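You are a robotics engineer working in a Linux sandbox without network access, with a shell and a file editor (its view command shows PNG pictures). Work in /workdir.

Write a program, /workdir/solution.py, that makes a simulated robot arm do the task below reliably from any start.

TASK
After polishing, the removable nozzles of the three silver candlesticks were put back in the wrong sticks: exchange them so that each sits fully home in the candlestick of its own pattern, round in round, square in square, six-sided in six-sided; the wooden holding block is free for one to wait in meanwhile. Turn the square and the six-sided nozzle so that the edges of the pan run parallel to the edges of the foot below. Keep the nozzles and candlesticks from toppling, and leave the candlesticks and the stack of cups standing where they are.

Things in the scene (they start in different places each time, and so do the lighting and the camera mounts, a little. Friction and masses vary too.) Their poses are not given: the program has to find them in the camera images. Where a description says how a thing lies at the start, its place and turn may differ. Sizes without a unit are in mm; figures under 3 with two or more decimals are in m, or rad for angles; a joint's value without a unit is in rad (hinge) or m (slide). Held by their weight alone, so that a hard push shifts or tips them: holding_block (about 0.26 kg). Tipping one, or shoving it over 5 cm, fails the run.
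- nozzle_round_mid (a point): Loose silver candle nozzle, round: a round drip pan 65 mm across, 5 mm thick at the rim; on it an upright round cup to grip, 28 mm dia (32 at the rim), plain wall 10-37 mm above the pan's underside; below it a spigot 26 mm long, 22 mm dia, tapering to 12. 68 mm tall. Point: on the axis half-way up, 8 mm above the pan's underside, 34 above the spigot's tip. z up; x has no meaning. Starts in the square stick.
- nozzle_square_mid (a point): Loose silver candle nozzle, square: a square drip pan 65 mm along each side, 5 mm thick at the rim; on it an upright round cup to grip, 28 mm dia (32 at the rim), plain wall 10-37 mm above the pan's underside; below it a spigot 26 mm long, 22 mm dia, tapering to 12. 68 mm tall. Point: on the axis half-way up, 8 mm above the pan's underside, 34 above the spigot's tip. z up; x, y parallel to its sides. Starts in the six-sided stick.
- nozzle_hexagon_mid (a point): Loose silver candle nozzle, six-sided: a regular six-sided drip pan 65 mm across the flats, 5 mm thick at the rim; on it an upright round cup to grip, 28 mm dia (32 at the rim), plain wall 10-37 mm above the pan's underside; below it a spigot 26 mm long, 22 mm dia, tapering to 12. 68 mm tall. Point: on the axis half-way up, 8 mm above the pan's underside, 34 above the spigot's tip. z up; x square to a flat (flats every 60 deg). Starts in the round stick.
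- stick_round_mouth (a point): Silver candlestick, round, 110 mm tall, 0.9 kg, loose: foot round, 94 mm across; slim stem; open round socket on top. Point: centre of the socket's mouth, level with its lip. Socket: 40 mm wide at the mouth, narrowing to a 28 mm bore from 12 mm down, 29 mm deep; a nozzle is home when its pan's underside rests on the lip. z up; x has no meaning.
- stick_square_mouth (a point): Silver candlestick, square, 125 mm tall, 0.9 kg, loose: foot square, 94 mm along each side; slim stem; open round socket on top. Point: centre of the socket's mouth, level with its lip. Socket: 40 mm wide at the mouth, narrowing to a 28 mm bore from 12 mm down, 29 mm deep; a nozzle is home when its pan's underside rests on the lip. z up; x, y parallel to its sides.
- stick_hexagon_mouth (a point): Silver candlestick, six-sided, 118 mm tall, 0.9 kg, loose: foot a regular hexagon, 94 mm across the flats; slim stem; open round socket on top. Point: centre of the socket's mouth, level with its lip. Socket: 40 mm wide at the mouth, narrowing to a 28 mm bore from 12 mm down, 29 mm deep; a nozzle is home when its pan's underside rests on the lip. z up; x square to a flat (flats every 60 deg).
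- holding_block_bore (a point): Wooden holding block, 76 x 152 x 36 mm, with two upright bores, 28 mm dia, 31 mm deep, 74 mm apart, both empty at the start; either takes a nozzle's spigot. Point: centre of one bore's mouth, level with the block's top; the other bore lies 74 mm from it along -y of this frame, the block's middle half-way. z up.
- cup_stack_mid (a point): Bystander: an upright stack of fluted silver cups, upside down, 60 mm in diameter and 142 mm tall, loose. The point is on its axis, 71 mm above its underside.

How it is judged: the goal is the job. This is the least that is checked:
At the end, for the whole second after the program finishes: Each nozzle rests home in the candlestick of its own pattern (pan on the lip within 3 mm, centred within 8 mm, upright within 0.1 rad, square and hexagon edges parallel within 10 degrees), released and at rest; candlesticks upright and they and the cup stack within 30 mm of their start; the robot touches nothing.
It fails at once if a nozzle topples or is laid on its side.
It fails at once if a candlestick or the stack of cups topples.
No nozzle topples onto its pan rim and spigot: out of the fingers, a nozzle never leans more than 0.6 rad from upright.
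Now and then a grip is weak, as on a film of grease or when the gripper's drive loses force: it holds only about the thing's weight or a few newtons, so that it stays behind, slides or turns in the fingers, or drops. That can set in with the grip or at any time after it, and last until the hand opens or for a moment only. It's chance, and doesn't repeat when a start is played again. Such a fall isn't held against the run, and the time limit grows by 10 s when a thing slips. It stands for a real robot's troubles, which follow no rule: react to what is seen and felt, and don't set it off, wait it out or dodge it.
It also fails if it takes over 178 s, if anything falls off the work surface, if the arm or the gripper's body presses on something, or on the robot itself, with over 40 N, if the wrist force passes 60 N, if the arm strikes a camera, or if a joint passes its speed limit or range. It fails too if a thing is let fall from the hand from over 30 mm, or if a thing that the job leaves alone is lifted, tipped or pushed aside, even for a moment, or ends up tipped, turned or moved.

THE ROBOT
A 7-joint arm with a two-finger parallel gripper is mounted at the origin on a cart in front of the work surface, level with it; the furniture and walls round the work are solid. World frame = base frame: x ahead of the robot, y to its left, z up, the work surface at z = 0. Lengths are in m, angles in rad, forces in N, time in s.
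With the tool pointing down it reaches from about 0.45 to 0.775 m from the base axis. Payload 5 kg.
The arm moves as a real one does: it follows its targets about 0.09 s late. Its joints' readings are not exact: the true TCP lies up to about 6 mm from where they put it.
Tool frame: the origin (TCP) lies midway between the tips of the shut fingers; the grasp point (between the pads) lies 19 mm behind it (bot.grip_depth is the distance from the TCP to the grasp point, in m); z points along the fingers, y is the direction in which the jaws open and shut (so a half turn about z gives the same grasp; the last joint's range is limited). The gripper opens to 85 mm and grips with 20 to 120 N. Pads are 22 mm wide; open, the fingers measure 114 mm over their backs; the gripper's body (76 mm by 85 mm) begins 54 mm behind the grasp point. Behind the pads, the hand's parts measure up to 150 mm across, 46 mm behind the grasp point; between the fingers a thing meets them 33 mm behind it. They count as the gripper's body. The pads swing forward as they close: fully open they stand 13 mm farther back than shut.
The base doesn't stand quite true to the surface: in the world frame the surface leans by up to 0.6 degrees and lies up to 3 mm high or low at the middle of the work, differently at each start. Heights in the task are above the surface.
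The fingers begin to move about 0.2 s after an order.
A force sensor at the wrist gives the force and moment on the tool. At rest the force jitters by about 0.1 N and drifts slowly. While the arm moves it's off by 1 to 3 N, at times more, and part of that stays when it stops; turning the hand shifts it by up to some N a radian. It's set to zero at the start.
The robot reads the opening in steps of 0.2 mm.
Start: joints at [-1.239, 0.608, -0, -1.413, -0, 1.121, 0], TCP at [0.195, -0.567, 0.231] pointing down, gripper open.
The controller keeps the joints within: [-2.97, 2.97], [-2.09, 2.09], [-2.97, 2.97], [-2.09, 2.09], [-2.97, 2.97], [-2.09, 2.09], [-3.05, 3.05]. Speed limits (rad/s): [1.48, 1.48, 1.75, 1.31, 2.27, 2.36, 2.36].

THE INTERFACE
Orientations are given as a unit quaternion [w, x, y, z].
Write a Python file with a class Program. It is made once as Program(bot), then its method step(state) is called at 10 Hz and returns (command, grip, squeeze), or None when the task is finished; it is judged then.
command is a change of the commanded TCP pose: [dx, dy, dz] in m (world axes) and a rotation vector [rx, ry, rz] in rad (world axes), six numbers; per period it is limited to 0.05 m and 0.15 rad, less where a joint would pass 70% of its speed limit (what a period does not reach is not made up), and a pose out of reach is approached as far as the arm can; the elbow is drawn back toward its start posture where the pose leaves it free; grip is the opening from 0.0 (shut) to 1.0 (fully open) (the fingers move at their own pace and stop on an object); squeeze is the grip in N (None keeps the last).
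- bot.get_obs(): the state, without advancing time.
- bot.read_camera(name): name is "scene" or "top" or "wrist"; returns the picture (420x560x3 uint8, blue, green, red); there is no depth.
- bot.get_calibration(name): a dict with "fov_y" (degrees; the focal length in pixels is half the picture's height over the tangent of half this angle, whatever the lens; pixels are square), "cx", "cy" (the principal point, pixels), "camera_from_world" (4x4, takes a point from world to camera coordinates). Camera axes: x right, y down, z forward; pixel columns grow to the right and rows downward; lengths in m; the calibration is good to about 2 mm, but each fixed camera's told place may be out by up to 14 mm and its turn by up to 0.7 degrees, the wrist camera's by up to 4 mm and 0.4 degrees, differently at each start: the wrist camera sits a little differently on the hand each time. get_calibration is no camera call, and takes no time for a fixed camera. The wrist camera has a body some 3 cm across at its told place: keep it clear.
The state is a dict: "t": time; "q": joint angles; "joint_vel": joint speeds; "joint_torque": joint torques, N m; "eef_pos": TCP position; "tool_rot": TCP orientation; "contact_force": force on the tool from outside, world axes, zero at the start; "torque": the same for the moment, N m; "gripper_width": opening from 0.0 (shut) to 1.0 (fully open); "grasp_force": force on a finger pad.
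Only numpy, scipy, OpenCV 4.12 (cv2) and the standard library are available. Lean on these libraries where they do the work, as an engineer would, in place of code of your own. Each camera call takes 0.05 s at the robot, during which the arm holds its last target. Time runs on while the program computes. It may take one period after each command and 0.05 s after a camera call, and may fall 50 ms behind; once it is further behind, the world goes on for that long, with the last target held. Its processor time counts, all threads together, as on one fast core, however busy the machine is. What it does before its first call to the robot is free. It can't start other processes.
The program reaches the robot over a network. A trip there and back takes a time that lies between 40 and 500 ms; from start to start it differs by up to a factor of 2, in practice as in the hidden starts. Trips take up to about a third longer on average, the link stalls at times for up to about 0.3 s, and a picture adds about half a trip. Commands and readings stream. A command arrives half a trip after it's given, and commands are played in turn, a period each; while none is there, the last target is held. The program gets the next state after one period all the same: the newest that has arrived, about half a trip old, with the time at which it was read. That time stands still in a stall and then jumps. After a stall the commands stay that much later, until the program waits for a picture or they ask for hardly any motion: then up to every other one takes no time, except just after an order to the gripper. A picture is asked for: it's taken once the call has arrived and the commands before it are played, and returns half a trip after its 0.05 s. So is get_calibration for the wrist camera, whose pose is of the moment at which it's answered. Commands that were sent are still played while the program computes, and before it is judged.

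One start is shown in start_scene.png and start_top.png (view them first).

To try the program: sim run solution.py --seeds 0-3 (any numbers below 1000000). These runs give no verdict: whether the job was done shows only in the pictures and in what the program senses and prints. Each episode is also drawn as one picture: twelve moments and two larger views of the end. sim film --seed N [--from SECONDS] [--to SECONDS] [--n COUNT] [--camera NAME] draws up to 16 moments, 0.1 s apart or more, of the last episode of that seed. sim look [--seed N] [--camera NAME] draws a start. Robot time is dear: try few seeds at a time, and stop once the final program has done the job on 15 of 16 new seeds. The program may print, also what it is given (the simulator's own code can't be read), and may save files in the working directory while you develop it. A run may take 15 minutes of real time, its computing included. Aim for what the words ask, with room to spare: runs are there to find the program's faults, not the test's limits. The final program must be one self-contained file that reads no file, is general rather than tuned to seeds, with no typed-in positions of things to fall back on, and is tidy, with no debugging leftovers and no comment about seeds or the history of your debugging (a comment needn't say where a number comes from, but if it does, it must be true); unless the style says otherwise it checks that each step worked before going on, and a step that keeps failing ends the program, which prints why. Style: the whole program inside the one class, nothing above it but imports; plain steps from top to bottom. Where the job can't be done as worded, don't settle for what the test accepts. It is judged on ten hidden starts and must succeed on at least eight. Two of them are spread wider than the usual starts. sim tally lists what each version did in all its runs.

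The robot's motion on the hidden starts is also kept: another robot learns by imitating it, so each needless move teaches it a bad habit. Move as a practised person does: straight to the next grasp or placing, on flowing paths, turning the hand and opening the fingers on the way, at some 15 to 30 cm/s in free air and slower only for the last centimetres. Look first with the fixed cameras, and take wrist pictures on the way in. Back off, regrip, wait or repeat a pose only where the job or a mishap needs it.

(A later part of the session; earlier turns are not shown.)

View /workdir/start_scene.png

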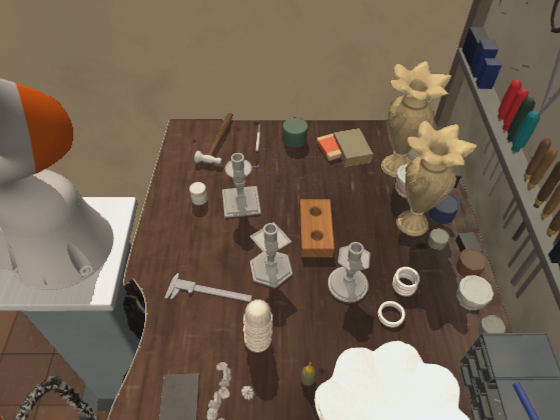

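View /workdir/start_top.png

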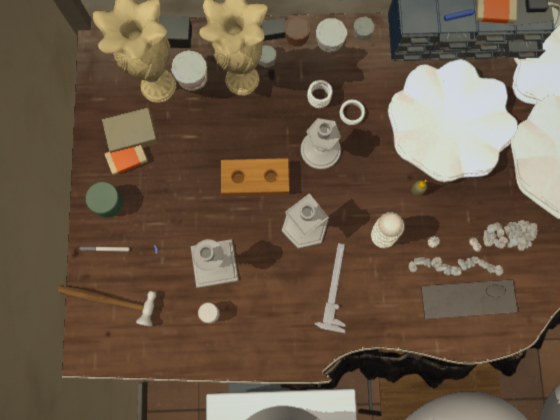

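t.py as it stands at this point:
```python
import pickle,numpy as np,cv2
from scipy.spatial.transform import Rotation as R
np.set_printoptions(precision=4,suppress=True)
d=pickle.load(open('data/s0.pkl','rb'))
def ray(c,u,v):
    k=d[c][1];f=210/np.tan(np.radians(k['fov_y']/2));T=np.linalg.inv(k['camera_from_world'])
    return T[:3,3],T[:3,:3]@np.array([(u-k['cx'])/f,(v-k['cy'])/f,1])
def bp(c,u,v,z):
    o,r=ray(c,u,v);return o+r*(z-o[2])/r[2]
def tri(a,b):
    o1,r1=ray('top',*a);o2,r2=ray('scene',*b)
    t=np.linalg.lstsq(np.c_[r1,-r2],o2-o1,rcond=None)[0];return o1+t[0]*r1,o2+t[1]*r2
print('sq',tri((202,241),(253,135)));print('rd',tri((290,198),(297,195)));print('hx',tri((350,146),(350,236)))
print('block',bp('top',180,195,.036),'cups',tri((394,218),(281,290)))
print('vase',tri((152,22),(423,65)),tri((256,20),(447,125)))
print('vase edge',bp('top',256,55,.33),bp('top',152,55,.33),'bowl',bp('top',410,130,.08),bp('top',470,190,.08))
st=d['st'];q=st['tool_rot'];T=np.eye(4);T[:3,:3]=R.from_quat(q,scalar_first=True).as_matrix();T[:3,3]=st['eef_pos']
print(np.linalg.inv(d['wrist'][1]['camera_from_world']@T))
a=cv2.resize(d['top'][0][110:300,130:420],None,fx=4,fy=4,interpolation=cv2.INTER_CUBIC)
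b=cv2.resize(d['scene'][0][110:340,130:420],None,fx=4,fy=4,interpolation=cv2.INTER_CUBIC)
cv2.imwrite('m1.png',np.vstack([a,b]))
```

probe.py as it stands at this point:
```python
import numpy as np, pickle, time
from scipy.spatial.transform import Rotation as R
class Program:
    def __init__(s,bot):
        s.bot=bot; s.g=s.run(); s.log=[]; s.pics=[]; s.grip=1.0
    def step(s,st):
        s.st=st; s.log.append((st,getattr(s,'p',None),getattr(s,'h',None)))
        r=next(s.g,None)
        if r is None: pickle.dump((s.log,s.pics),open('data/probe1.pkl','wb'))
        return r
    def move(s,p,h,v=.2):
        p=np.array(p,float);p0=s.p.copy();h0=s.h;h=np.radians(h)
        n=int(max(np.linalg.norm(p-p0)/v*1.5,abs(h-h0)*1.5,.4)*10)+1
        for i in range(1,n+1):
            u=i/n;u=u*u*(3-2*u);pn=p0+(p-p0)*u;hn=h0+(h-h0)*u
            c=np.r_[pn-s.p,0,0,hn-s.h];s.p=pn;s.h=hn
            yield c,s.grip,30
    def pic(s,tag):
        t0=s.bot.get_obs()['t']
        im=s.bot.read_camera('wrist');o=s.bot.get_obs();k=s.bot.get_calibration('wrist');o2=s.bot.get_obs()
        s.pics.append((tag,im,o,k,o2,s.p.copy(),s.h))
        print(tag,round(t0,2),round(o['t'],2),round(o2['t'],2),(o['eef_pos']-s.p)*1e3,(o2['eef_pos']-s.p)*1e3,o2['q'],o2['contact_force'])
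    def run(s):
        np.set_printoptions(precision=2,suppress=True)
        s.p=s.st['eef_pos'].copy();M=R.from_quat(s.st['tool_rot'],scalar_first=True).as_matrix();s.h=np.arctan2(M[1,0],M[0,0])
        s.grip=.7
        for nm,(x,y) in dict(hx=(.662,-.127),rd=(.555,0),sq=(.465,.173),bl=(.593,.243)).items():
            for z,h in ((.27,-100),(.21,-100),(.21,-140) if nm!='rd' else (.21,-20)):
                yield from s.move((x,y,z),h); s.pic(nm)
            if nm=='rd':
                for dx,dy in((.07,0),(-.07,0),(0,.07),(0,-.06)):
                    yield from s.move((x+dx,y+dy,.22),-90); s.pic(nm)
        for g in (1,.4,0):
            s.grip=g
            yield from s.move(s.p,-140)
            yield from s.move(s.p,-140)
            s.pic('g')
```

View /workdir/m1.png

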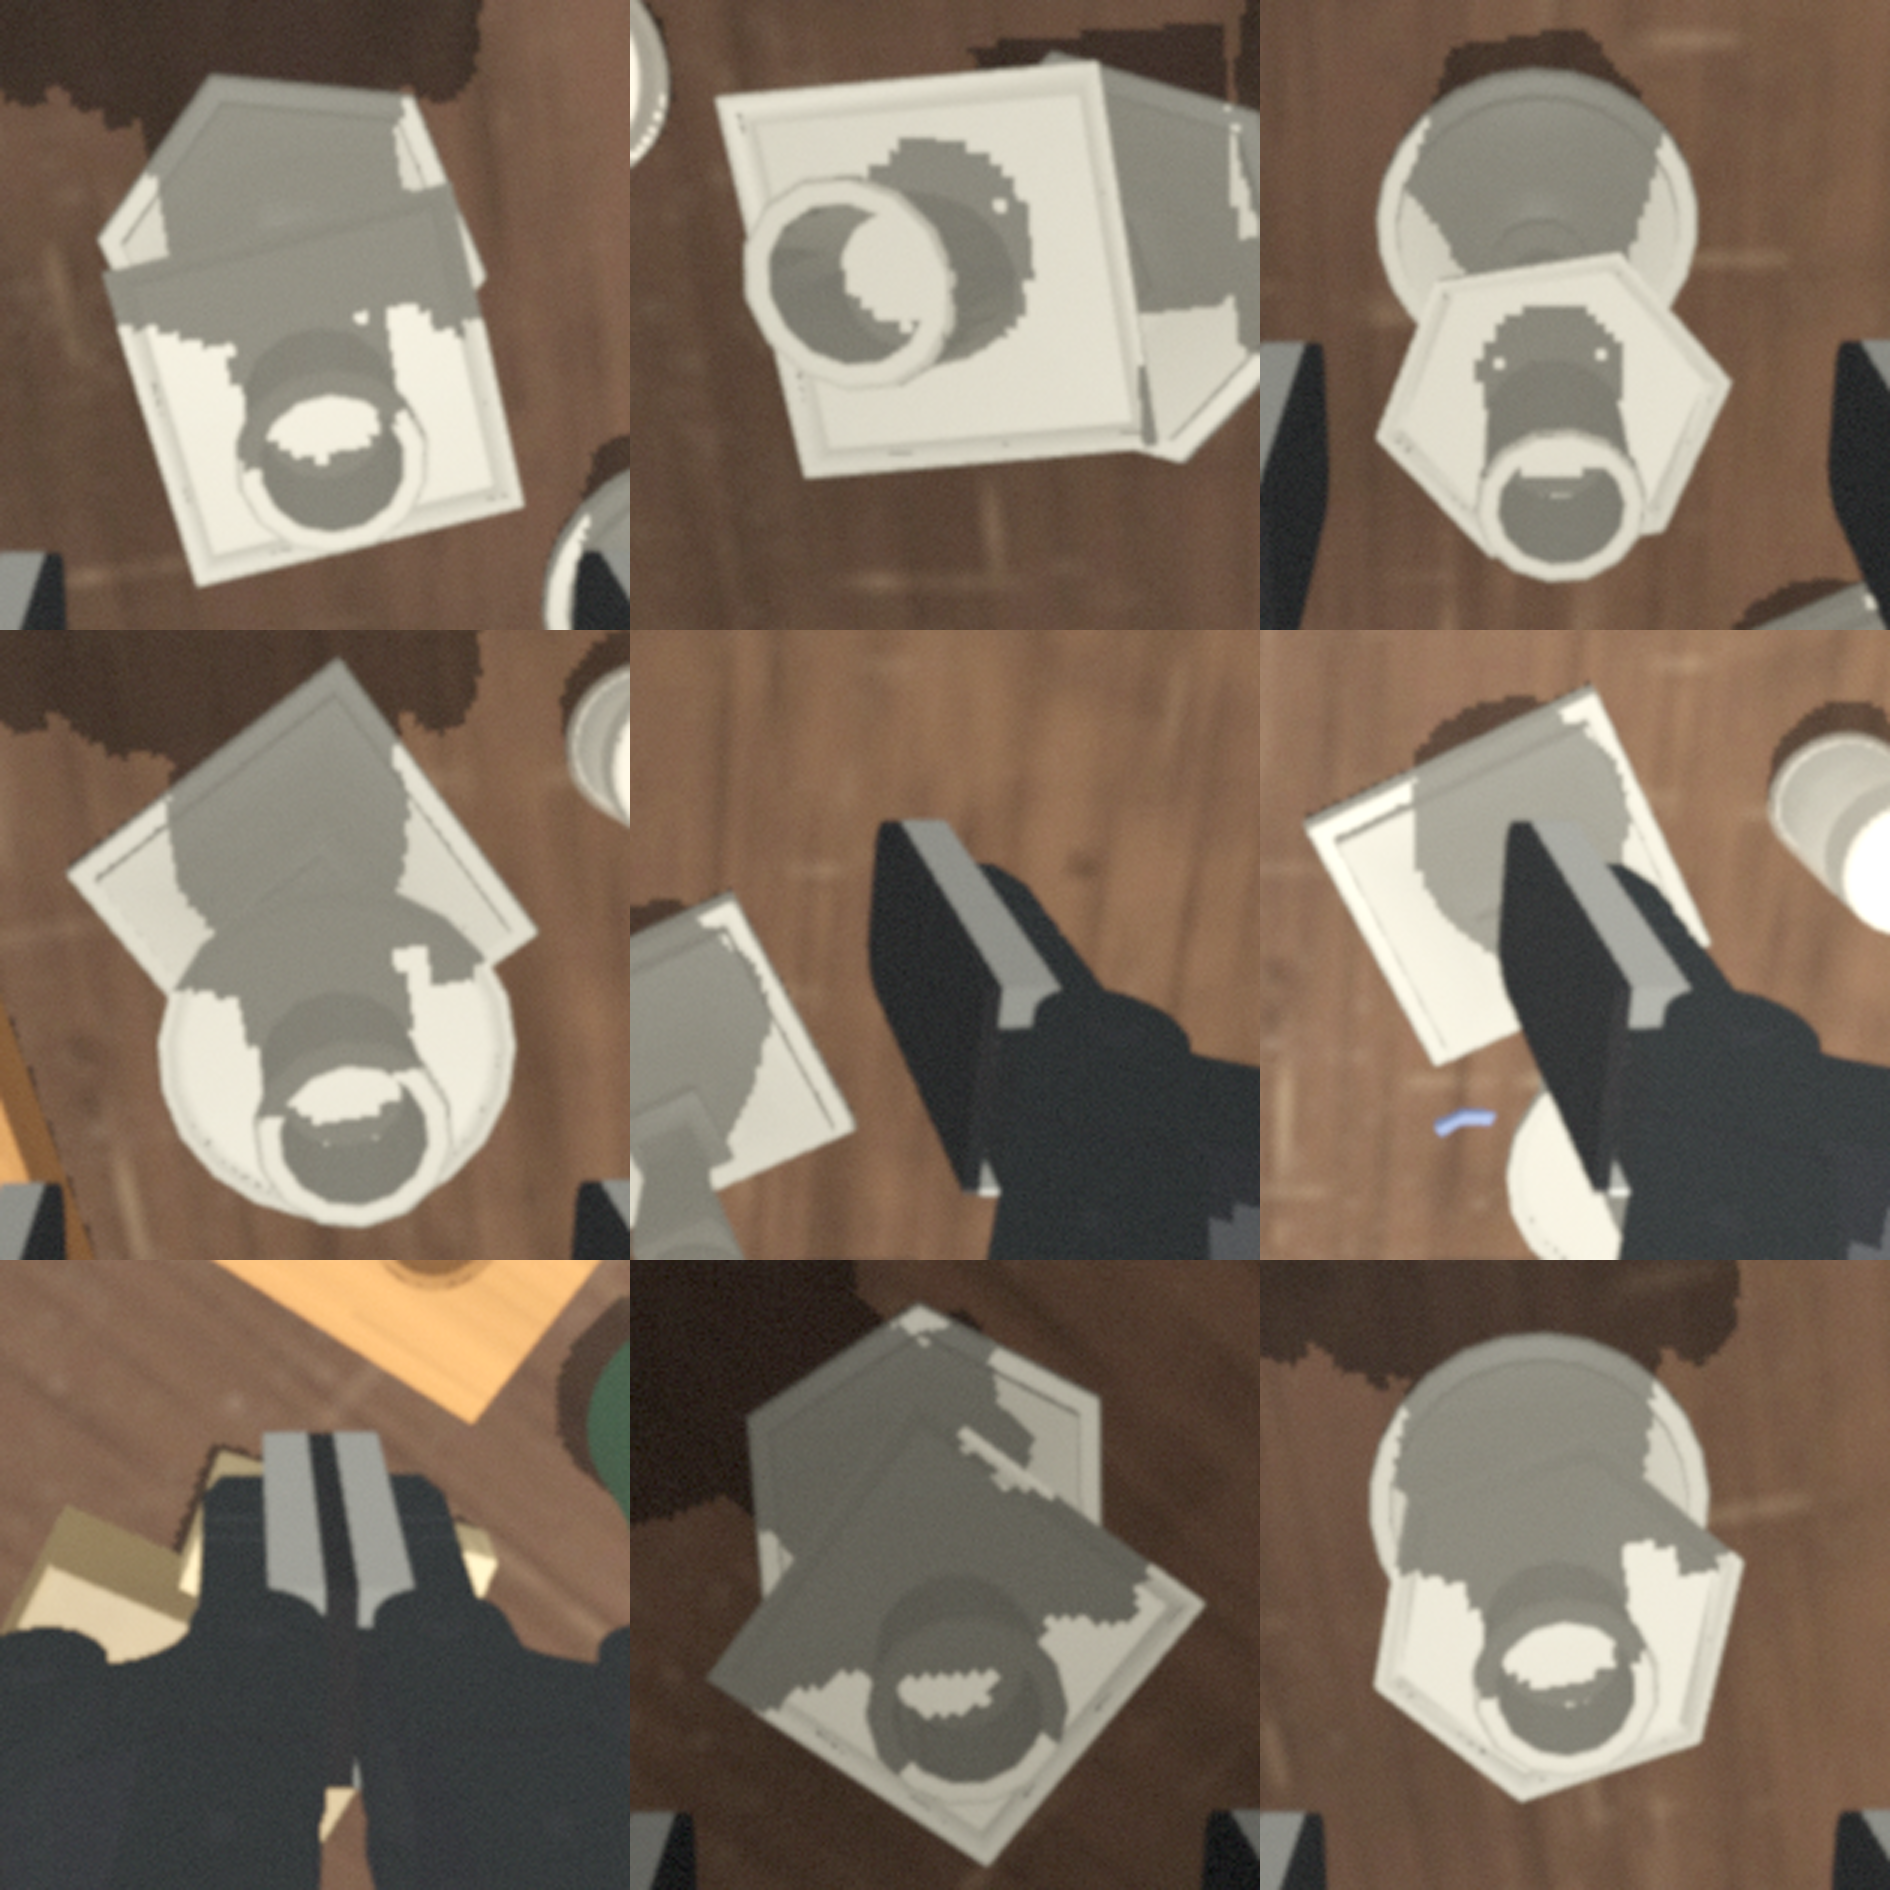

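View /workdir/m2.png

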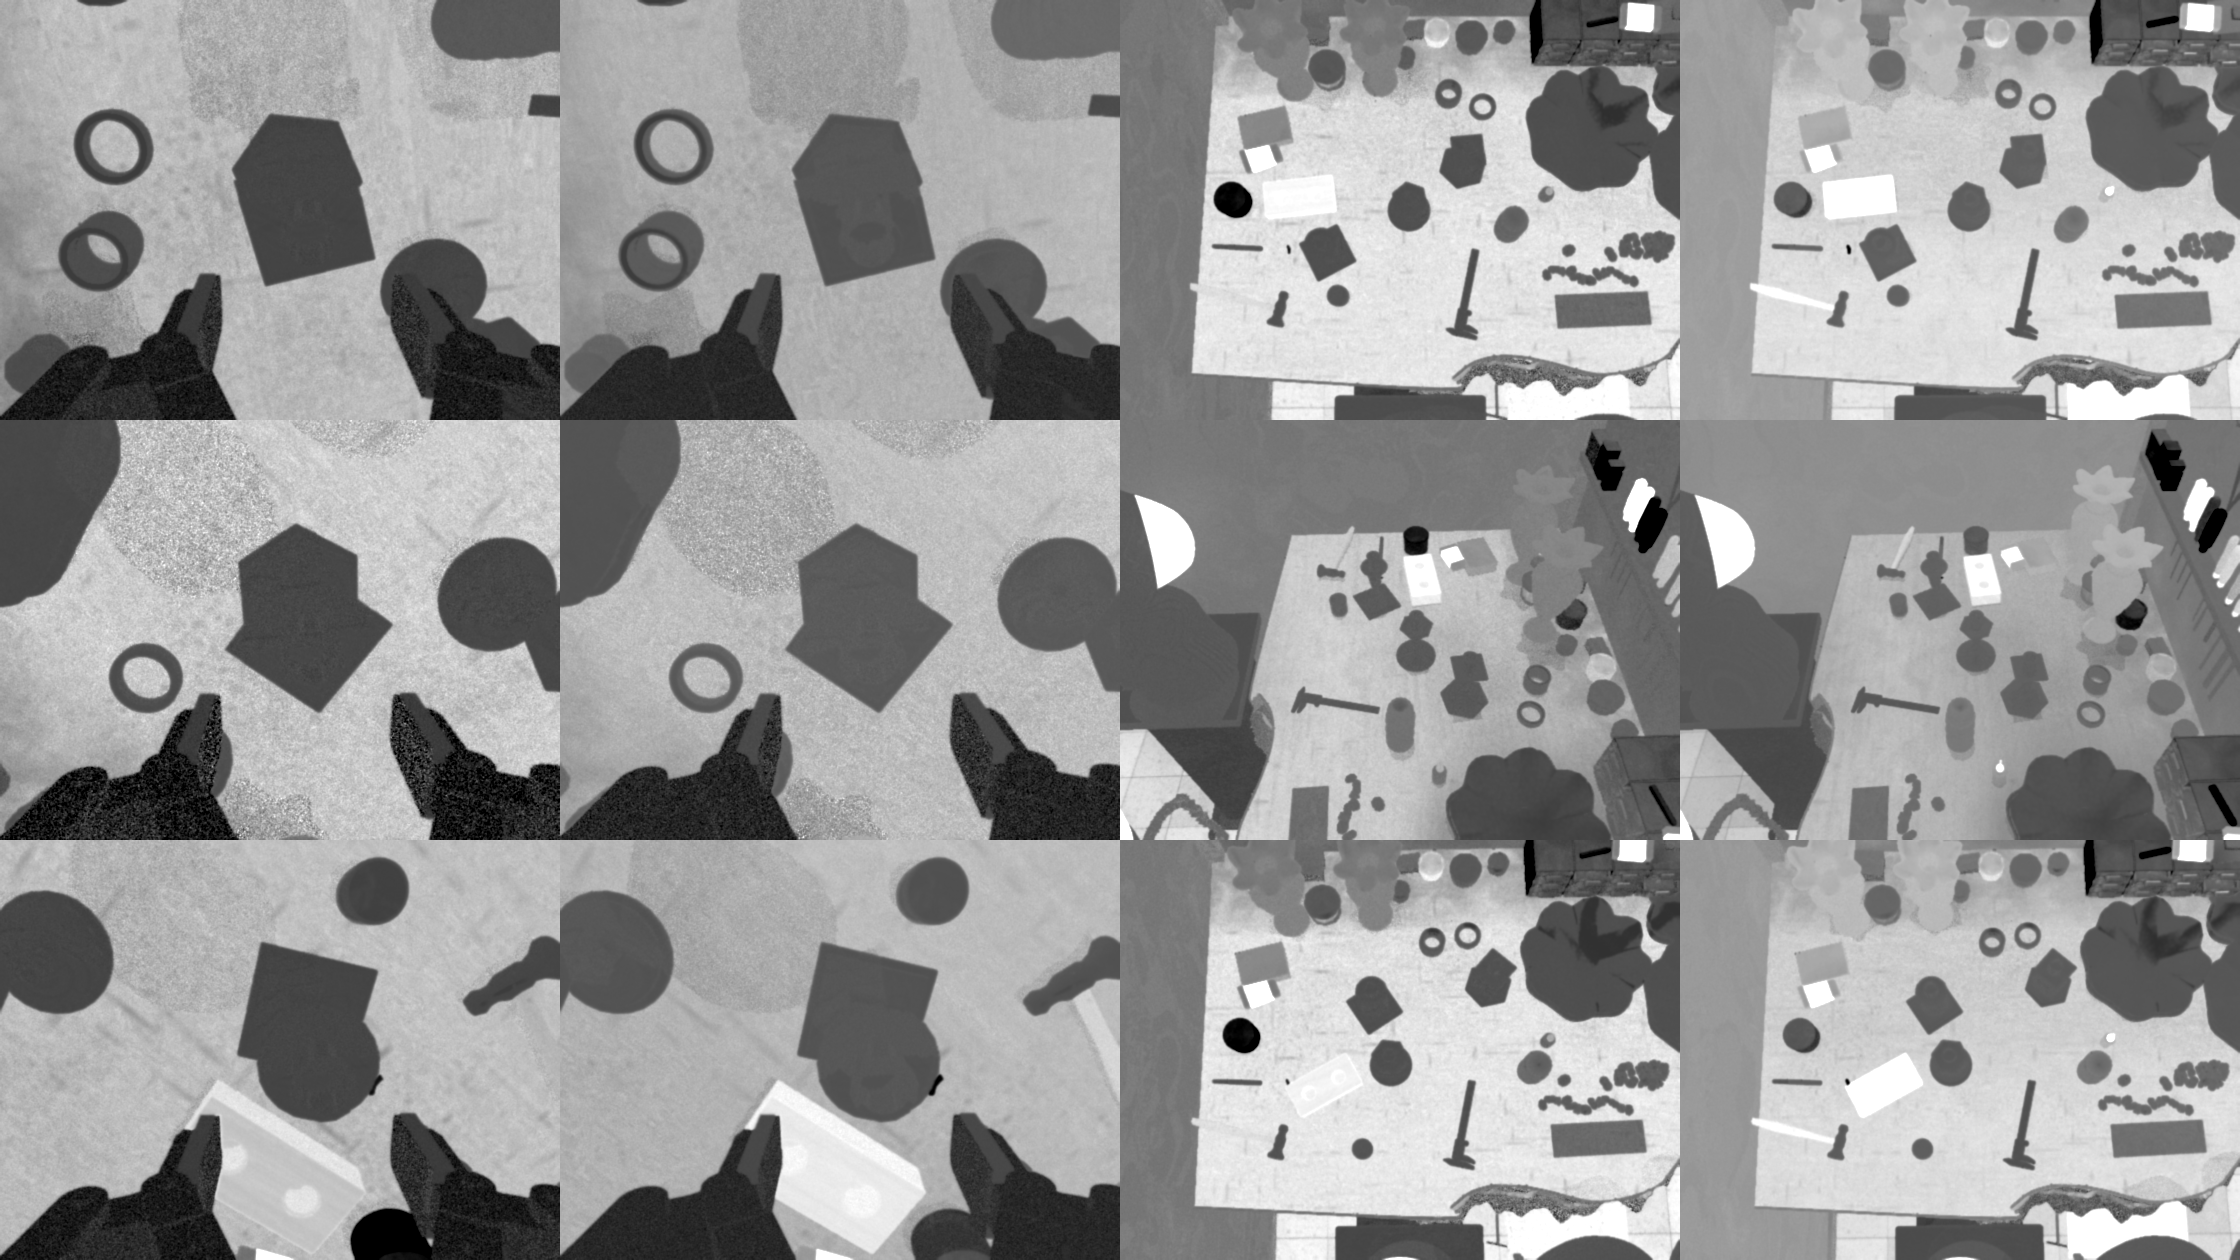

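```bash
cd /workdir; cat > vis.py <<'E'
import numpy as np,cv2
from scipy.spatial.transform import Rotation as R
SIDES=dict(round=32,square=4,hexagon=6);LIP=dict(round=.110,square=.125,hexagon=.118)
def ring(shape,half,z):
    n=SIDES[shape];a=(np.arange(n)+.5)*2*np.pi/n;r=half/np.cos(np.pi/n) if n<10 else half
    return np.c_[r*np.cos(a),r*np.sin(a),np.full(n,z)]
def rz(a):c,s=np.cos(a),np.sin(a);return np.array([[c,-s,0],[s,c,0],[0,0,1]])
def proj(cam,P,k1=0):
    T,f,c=cam;Q=P@T[:3,:3].T+T[:3,3];x=Q[:,:2]/Q[:,2:]
    return x*(1+k1*(x*x).sum(1,keepdims=True))*f+c
def mk(k):return k['camera_from_world'],210/np.tan(np.radians(k['fov_y']/2)),np.array([k['cx'],k['cy']])
def outline(uv,sizes,step=3):
    off=np.r_[0,np.cumsum(sizes)];hulls=[o+cv2.convexHull(uv[o:e].astype('f4'),returnPoints=False)[:,0] for o,e in zip(off,off[1:])]
    out=[]
    for k,h in enumerate(hulls):
        a,b=h,np.roll(h,-1);d=uv[b]-uv[a];L=np.hypot(*d.T);cum=np.r_[0,np.cumsum(L)]
        s=np.arange(step/2,cum[-1],step);e=np.searchsorted(cum,s)-1;t=(s-cum[e])/L[e]
        out.append(np.c_[a[e],b[e],t,d[e,1]/L[e],-d[e,0]/L[e],np.full(len(s),k)])
    o=np.vstack(out);a,b=o[:,0].astype(int),o[:,1].astype(int);t=o[:,2:3];p=uv[a]*(1-t)+uv[b]*t;keep=np.ones(len(o),bool)
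    for k,h in enumerate(hulls):
        d=uv[np.roll(h,-1)]-uv[h];n=np.c_[d[:,1],-d[:,0]]/np.hypot(*d.T)[:,None]
        keep&=(o[:,5]==k)|((p@n.T-(uv[h]*n).sum(1)).max(1)>1.5)
    return a[keep],b[keep],t[keep],o[keep,3:5],p[keep],o[keep,5]
def edges(im,p,n,reach,sign=1):
    s=np.arange(-reach-3,reach+3.1,.5);g=(p[:,None]+n[:,None]*s[None,:,None]).astype('f4')
    c=cv2.remap(im,g,None,cv2.INTER_LINEAR,borderMode=cv2.BORDER_REPLICATE)
    r=np.log(c[...,2]/c[...,0]);d=sign*(r[:,8:]-r[:,:-8])[:,2:-2];j=d.argmax(1)+6;i=np.arange(len(p))
    w=c[i[:,None],j[:,None]+np.arange(-6,7)];L=w[...,0]-w[...,2]*(w[:,-1:,0]/w[:,-1:,2])
    al=np.clip(L/(L[:,:1]+1e-6),0,1)
    e=s[j]-3.25+.5*al.sum(1)
    ok=(d.max(1)>.25)&(w[:,0].max(1)>65)&(g[...,0].min(1)>0)&(g[...,0].max(1)<559)&(g[...,1].min(1)>0)&(g[...,1].max(1)<419)
    return e,ok
E
cat > ba.py <<'E'
from vis import *
import pickle,sys
from scipy.optimize import least_squares
np.set_printoptions(precision=2,suppress=True,linewidth=150)
l,pics=pickle.load(open('data/probe1.pkl','rb'))
KN=dict(hx=('hexagon','square'),rd=('round','hexagon'),sq=('square','round'))
def model(nm,x,g):
    if nm=='bl':
        P=np.array([[a*.038,b*.076,z] for a in(-1,1) for b in(-1,1) for z in(0,.036)])
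        return P@rz(x[3]).T+x[:3],[8]
    s,n=KN[nm];h=LIP[s];nz=x[:3]+[x[5],x[6],h]
    parts=[np.r_[ring(s,.047,0),ring(s,.047,g[0])]@rz(x[3]).T+x[:3],np.r_[ring(n,.0325,g[1]),ring(n,.0325,.005)]@rz(x[4]).T+nz,np.r_[ring('round',.014,.005),ring('round',.016,.042),ring('round',.016,.039)]+nz,np.r_[ring('round',.02,.02),ring('round',.022,h)]+x[:3]]
    return np.vstack(parts),[len(p) for p in parts]
X=dict(hx=[.662,-.127,0,0,0,0,0],rd=[.555,0,0,0,0,0,0],sq=[.465,.173,0,0,0,0,0],bl=[.593,.243,0,0,0,0,0])
ims=[p[1].astype('f4')+4 for p in pics];cams=[mk(p[3]) for p in pics]
def fit(i,nm,x,reaches):
    x=np.array(x,float);x0=x.copy();g=[.005,0]
    for reach in reaches:
        P,sz=model(nm,x,g);a,b,t,n,p,k=outline(proj(cams[i],P),sz);e,ok=edges(ims[i],p,n,reach,-1 if nm=='bl' else 1);ok&=k<3
        def res(x):
            u=proj(cams[i],model(nm,x,g)[0]);return np.r_[(((u[a]*(1-t)+u[b]*t-p)*n).sum(1)-e)[ok],(x-x0)/[.03,.03,.005,1,1,.001,.001]]
        x=least_squares(res,x,loss='cauchy',f_scale=reach/5,x_scale=[.01]*3+[.3,.3,.01,.01],max_nfev=5).x
    return (np.abs(e[ok])<.7).sum(),x
per=[]
for i,pc in enumerate(pics[:16]):
    nm=pc[0];best=max((fit(i,nm,np.r_[X[nm][:3],a,b,0,0],[25,15,10,6,3,3]) for a in(0,.5,1) for b in (0,.5,1)),key=lambda r:r[0]) if i==0 or pics[i-1][0]!=nm else fit(i,nm,X[nm],[10,6,3,3])
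    X[nm]=best[1];per.append(best[1]);print(nm,best[0],best[1]*[1e3,1e3,1e3,57.3,57.3,1e3,1e3])
# joint fit
obs=[]
for i,pc in enumerate(pics[:16]):
  for nm in X:
    x=per[i] if nm==pc[0] else fit(i,nm,X[nm],[8,4])[1] if 0<proj(cams[i],X[nm][None,:3])[0,0]<560 and 0<proj(cams[i],X[nm][None,:3])[0,1]<330 else None
    if x is None: continue
    P,sz=model(nm,x,[.005,0]);a,b,t,n,p,k=outline(proj(cams[i],P),sz);e,ok=edges(ims[i],p,n,3,-1 if nm=='bl' else 1);ok&=k<3
    obs.append((i,nm,a[ok],b[ok],t[ok],n[ok],(p+n*e[:,None])[ok]))
names=list(X)
def res(v,split=False):
    D=np.eye(4);D[:3,:3]=R.from_rotvec(v[3:6]).as_matrix();D[:3,3]=v[:3];out=[]
    for i,nm,a,b,t,n,q in obs:
        j=13+7*names.index(nm);T,f,c=cams[i]
        u=proj((D@T,f*(1+v[7]),c+v[11:13]*100),model(nm,v[j:j+7],v[8:10])[0],v[6]);out.append(((u[a]*(1-t)+u[b]*t-q)*n).sum(1)+v[10]*100)
    return out if split else np.r_[np.concatenate(out),(v-v0)/sig]
v0=np.r_[np.zeros(8),.005,0,0,0,0,np.concatenate([X[n] for n in names])]
for lab,sk,sf,sc in(('none',1e-6,1e-6,1e-6),('k1',1,1e-6,1e-6),('k1 f',1,1,1e-6),('k1 f c',1,1,.1)):
    sig=np.r_[[.003]*3,[.005]*3,sk,sf,.01,.01,.01,sc,sc,[.03,.03,.01,1,1,.002,.002]*4]
    r=least_squares(res,v0,loss='cauchy',f_scale=.4,x_scale=np.minimum(sig,.01));v=r.x
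    print(lab,r.cost,'t',v[:3]*1e3,'r',v[3:6]*57.3,'k1 %.4f f %.4f'%(v[6],v[7]),'g',v[8:10]*1e3,'bias,c',v[10:13]*100);print(v[13:].reshape(4,7)*[1e3,1e3,1e3,57.3,57.3,1e3,1e3])
    print(np.array([np.median(np.abs(o)) for o in res(v,True) if len(o)]))
    pickle.dump(v,open('data/ba_%s.pkl'%lab.replace(' ',''),'wb'))
E
time python3 ba.py
```

```text
hx 130 [ 657.1  -122.12   10.4    14.34   95.03   -0.75   -1.32]
hx 25 [ 656.6  -123.9     7.27   14.41   93.56   -1.01   -3.76]
hx 29 [ 657.67 -122.53    7.83   13.95   93.26    0.13   -3.1 ]
rd 124 [550.99   2.61   9.57   4.33  40.19  -0.49  -0.82]
rd 93 [552.87   1.26   3.28   3.86  39.63  -0.61  -1.35]
rd 138 [552.5   -0.45   7.85   3.45  40.57   0.34  -0.92]
rd 125 [552.84   2.16   8.6    2.77  38.93   1.01  -2.11]
rd 135 [549.63   1.03   7.99   1.6   39.97  -1.04  -1.01]
rd 0 [549.63   1.03   7.99   1.6   39.97  -1.04  -1.01]
rd 135 [552.65  -1.44   6.64   0.85  39.63  -0.5   -0.62]
sq 136 [456.57 183.58   8.34  27.73  56.87  -0.51  -0.54]
sq 126 [457.31 182.25   1.82  27.78  58.9   -0.66  -1.41]
sq 149 [457.85 182.9    7.66  26.74  59.31  -0.64  -0.44]
bl 122 [582.33 245.54  12.55   6.91   0.     0.     0.  ]
bl 21 [582.33 245.54  12.55   6.91   0.     0.     0.  ]
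bl 116 [580.11 245.58  10.42   5.31   0.     0.     0.  ]
none 561.1377373876854 t [ 0.69 -5.45  0.27] r [-1.07  0.13  0.38] k1 0.0000 f 0.0000 g [-0.66 -2.62] bias,c [0.62 0.   0.  ]
[[ 658.29 -124.1     7.4    14.48   94.98   -0.33   -1.27]
 [ 553.31    0.79    2.68    3.09   40.12   -1.42    2.09]
 [ 458.41  181.36    8.53   27.4    51.59   -0.51    0.25]
 [ 581.16  243.71    5.85    6.1     0.      0.      0.  ]]
[0.23 0.61 0.42 0.54 0.75 2.94 0.72 0.52 3.7  0.52 1.38 0.98 3.62 0.7  0.48 0.33 0.38 0.74 2.99 0.31 1.96 0.32 0.59 1.14 0.54 4.54 0.34 0.5  2.76
 2.11 0.68 0.51 0.4 ]
k1 561.1183729462896 t [ 0.69 -5.44  0.28] r [-1.08  0.13  0.37] k1 0.0010 f 0.0000 g [-0.71 -2.64] bias,c [0.62 0.   0.  ]
[[ 658.3  -124.11    7.32   14.48   94.97   -0.34   -1.26]
 [ 553.32    0.77    2.64    3.09   40.12   -1.42    2.1 ]
 [ 458.41  181.34    8.48   27.41   51.63   -0.51    0.26]
 [ 581.18  243.69    5.75    6.11    0.      0.      0.  ]]
[0.23 0.61 0.42 0.54 0.74 2.95 0.71 0.52 3.69 0.53 1.37 0.99 3.65 0.72 0.49 0.33 0.37 0.73 3.01 0.29 1.95 0.32 0.6  1.13 0.53 4.52 0.35 0.51 2.74
 2.1  0.69 0.5  0.41]
k1 f 552.2560280872814 t [ 1.33 -3.74  0.62] r [-1.11  0.06  0.31] k1 0.0180 f 0.0177 g [-3.63 -2.53] bias,c [0.73 0.   0.  ]
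[[ 658.34 -124.13    1.7    14.47   95.03   -0.29   -1.67]
 [ 553.52    0.69   -2.79    2.88   40.14   -1.37    1.7 ]
 [ 458.7   181.09    2.92   27.48   52.47   -0.71    0.22]
 [ 581.67  243.49   -2.45    6.37    0.      0.      0.  ]]
[0.19 0.51 0.36 0.86 0.71 2.82 0.55 0.5  3.28 0.55 1.26 1.13 4.33 0.98 0.47 0.78 0.49 0.6  3.2  0.2  2.05 0.37 0.4  0.88 0.58 3.74 0.47 0.65 2.3
 2.03 0.45 0.22 0.74]
k1 f c 529.3147778979181 t [ 2.72 -3.1   0.53] r [ 0.63 -0.17  0.27] k1 -0.0007 f 0.0214 g [-5.31  0.07] bias,c [ 0.74  0.51 13.24]
[[ 658.51 -124.01   -0.19   14.25   95.16    0.06   -1.93]
 [ 553.48    0.75   -3.36    2.43   40.31   -1.01    1.08]
 [ 459.3   180.81    1.05   27.88   55.41   -0.64    0.08]
 [ 581.09  243.55   -0.07    5.76    0.      0.      0.  ]]
[0.23 0.51 0.55 1.05 0.46 2.3  0.95 0.38 4.09 0.39 1.72 0.59 1.99 0.59 0.55 1.04 0.58 0.86 2.68 0.19 2.28 0.87 0.41 0.49 0.88 3.88 0.52 0.31 1.89
 2.07 0.23 0.65 0.18]

real	0m44.654s
user	1m33.286s
sys	0m0.117s
```

```bash
cd /workdir; cat > t.py <<'E'
import pickle,numpy as np
np.set_printoptions(precision=2,suppress=True,linewidth=150)
l,pics=pickle.load(open('data/probe1.pkl','rb'))
for st,p,h in l[40:75]: print(round(st['t'],3),st['eef_pos']*1e3,p*1e3,st['contact_force'],st['gripper_width'])
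for st,p,h in l[-32:]: print(round(st['t'],3),st['gripper_width']*85,st['grasp_force'])
E
python3 t.py; cat >> ba.py <<'E'
o=[]
for i in range(16):
    im=cv2.resize(pics[i][1][40:340,130:430],None,fx=1.6,fy=1.6);nm=pics[i][0];P,sz=model(nm,per[i],[.005,0]);a,b,t,n,p,k=outline(proj(cams[i],P),sz)
    e,ok=edges(ims[i],p,n,3,-1 if nm=='bl' else 1)
    for q,g in zip(p,ok):cv2.circle(im,tuple(np.round((q-[130,40]+.5)*1.6-.5).astype(int)),1,(0,255,0) if g else (0,0,255),-1)
    o.append(im)
cv2.imwrite('m1.png',np.vstack([np.hstack(o[i:i+4]) for i in range(0,16,4)]))
E
OMP_NUM_THREADS=1 python3 ba.py >/dev/null
```

View /workdir/m1.png

```text
3.917 [ 596.72 -188.7   264.59] [ 620.56 -166.1   266.56] [ 0.41  0.24 -0.93] 0.7009367681498828
4.017 [ 606.66 -179.31  265.42] [ 628.75 -158.37  267.24] [-0.17  0.86  0.17] 0.7009367681498828
4.117 [ 615.94 -170.54  266.18] [ 636.16 -151.39  267.86] [ 0.83 -0.86 -0.02] 0.7009367681498828
4.217 [ 624.51 -162.44  266.89] [ 642.73 -145.19  268.4 ] [ 0.92 -0.53  0.53] 0.7009367681498828
4.317 [ 632.31 -155.06  267.54] [ 648.42 -139.82  268.87] [ 0.22  0.25 -0.22] 0.7009367681498828
4.417 [ 639.3  -148.44  268.11] [ 653.18 -135.32  269.27] [-0.06  0.45 -0.07] 0.7009367681498828
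4.517 [ 645.44 -142.64  268.62] [ 656.97 -131.75  269.58] [ 0.27 -0.05 -0.35] 0.7009367681498828
4.617 [ 650.68 -137.68  269.05] [ 659.73 -129.14  269.81] [-0.01 -0.33 -0.19] 0.7009367681498828
4.717 [ 654.97 -133.62  269.4 ] [ 661.42 -127.54  269.95] [ 0.34 -0.14  0.14] 0.7009367681498828
4.817 [ 658.25 -130.51  269.67] [ 662. -127.  270.] [ 0.47 -0.09 -0.32] 0.7009367681498828
5.408 [ 662. -127.  270.] [ 662.   -127.    263.76] [ 0.03 -0.14 -0.04] 0.7009367681498828
5.508 [ 662.02 -127.    269.98] [ 662.   -127.    248.88] [ 0.   -0.3   0.47] 0.7009367681498828
5.608 [ 662.1  -127.02  266.78] [ 662.   -127.    231.12] [0.12 0.29 1.28] 0.7009367681498828
5.708 [ 662.21 -127.04  256.34] [ 662.   -127.    216.24] [ 0.87 -0.86  1.43] 0.7009367681498828
5.808 [ 662.17 -127.03  240.26] [ 662. -127.  210.] [0.73 0.15 0.16] 0.7009367681498828
6.4 [ 662. -127.  210.] [ 662. -127.  210.] [ 0.28 -0.06 -0.37] 0.7009367681498828
6.5 [ 662. -127.  210.] [ 662. -127.  210.] [ 0.49  0.32 -0.28] 0.7009367681498828
6.6 [ 662. -127.  210.] [ 662. -127.  210.] [ 0.28 -0.18 -0.13] 0.7009367681498828
6.7 [ 661.99 -127.01  209.99] [ 662. -127.  210.] [0.92 0.13 0.14] 0.7009367681498828
6.8 [ 661.99 -127.01  209.99] [ 662. -127.  210.] [-0.07 -0.16 -0.07] 0.7009367681498828
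6.9 [ 661.98 -127.01  209.99] [ 662. -127.  210.] [-0.07 -0.49  1.35] 0.7009367681498828
7.0 [ 661.99 -127.    209.98] [ 662. -127.  210.] [ 0.33  0.02 -0.08] 0.7009367681498828
7.1 [ 661.99 -127.    209.98] [ 662. -127.  210.] [0.49 0.17 0.47] 0.7009367681498828
7.2 [ 661.99 -126.99  209.99] [ 662. -127.  210.] [ 0.42  0.   -0.1 ] 0.7009367681498828
7.3 [ 661.99 -126.99  209.99] [ 662. -127.  210.] [ 0.54 -0.83 -0.25] 0.7009367681498828
7.4 [ 662.   -126.99  209.99] [ 662. -127.  210.] [ 0.54 -0.54  0.53] 0.7009367681498828
7.992 [ 662. -127.  210.] [ 660.44 -125.15  210.87] [ 0.89 -0.45 -0.26] 0.7009367681498828
8.092 [ 662. -127.  210.] [ 656.07 -119.97  213.32] [ 1.14 -0.29 -0.08] 0.7009367681498828
8.192 [ 661.15 -126.04  210.42] [ 649.37 -112.    217.08] [ 1.28 -0.77  0.14] 0.7009367681498828
8.292 [ 658.16 -122.51  212.04] [ 640.79 -101.82  221.9 ] [ 1.57 -1.22 -0.39] 0.7009367681498828
8.392 [ 652.7  -116.05  215.13] [630.8  -89.97 227.49] [ 0.93 -1.21  0.28] 0.7009367681498828
8.492 [ 645.15 -107.03  219.41] [619.89 -77.01 233.62] [ 0.79 -0.57  0.17] 0.7009367681498828
8.592 [635.96 -96.05 224.62] [608.5 -63.5 240. ] [ 0.88 -0.83 -0.92] 0.7009367681498828
8.692 [625.58 -83.67 230.49] [597.11 -49.99 246.38] [ 0.49 -0.88 -0.21] 0.7009367681498828
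8.792 [614.47 -70.44 236.75] [586.2  -37.03 252.51] [ 1.41 -0.31 -0.34] 0.7009367681498828
29.042 59.57962529274004 0.0
29.142 59.57962529274004 0.0
29.733 59.57962529274004 0.0
29.833 59.57962529274004 0.0
29.933 59.57962529274004 0.0
30.033 61.82406323185012 0.0
30.133 75.4947306791569 0.0
30.15 77.73916861826697 0.0
30.333 85.08460187353629 0.0
30.433 85.08460187353629 0.0
30.533 85.08460187353629 0.0
30.633 85.08460187353629 0.0
31.333 85.08460187353629 0.0
31.433 85.08460187353629 0.0
31.533 85.08460187353629 0.0
31.633 82.63612412177986 0.0
31.733 69.3735362997658 0.0
31.833 55.0907494145199 0.0
31.933 39.78776346604215 0.0
32.033 34.074648711943794 0.0
32.133 34.074648711943794 0.0
32.233 34.074648711943794 0.0
32.817 34.074648711943794 0.0
32.917 34.074648711943794 0.0
33.017 34.074648711943794 0.0
33.117 31.62617096018735 0.0
33.217 16.93530444964871 0.0
33.317 2.0403981264636997 0.0
33.417 0.0 0.0
33.517 0.0 0.0
33.617 0.0 0.0
33.717 0.0 0.0
```

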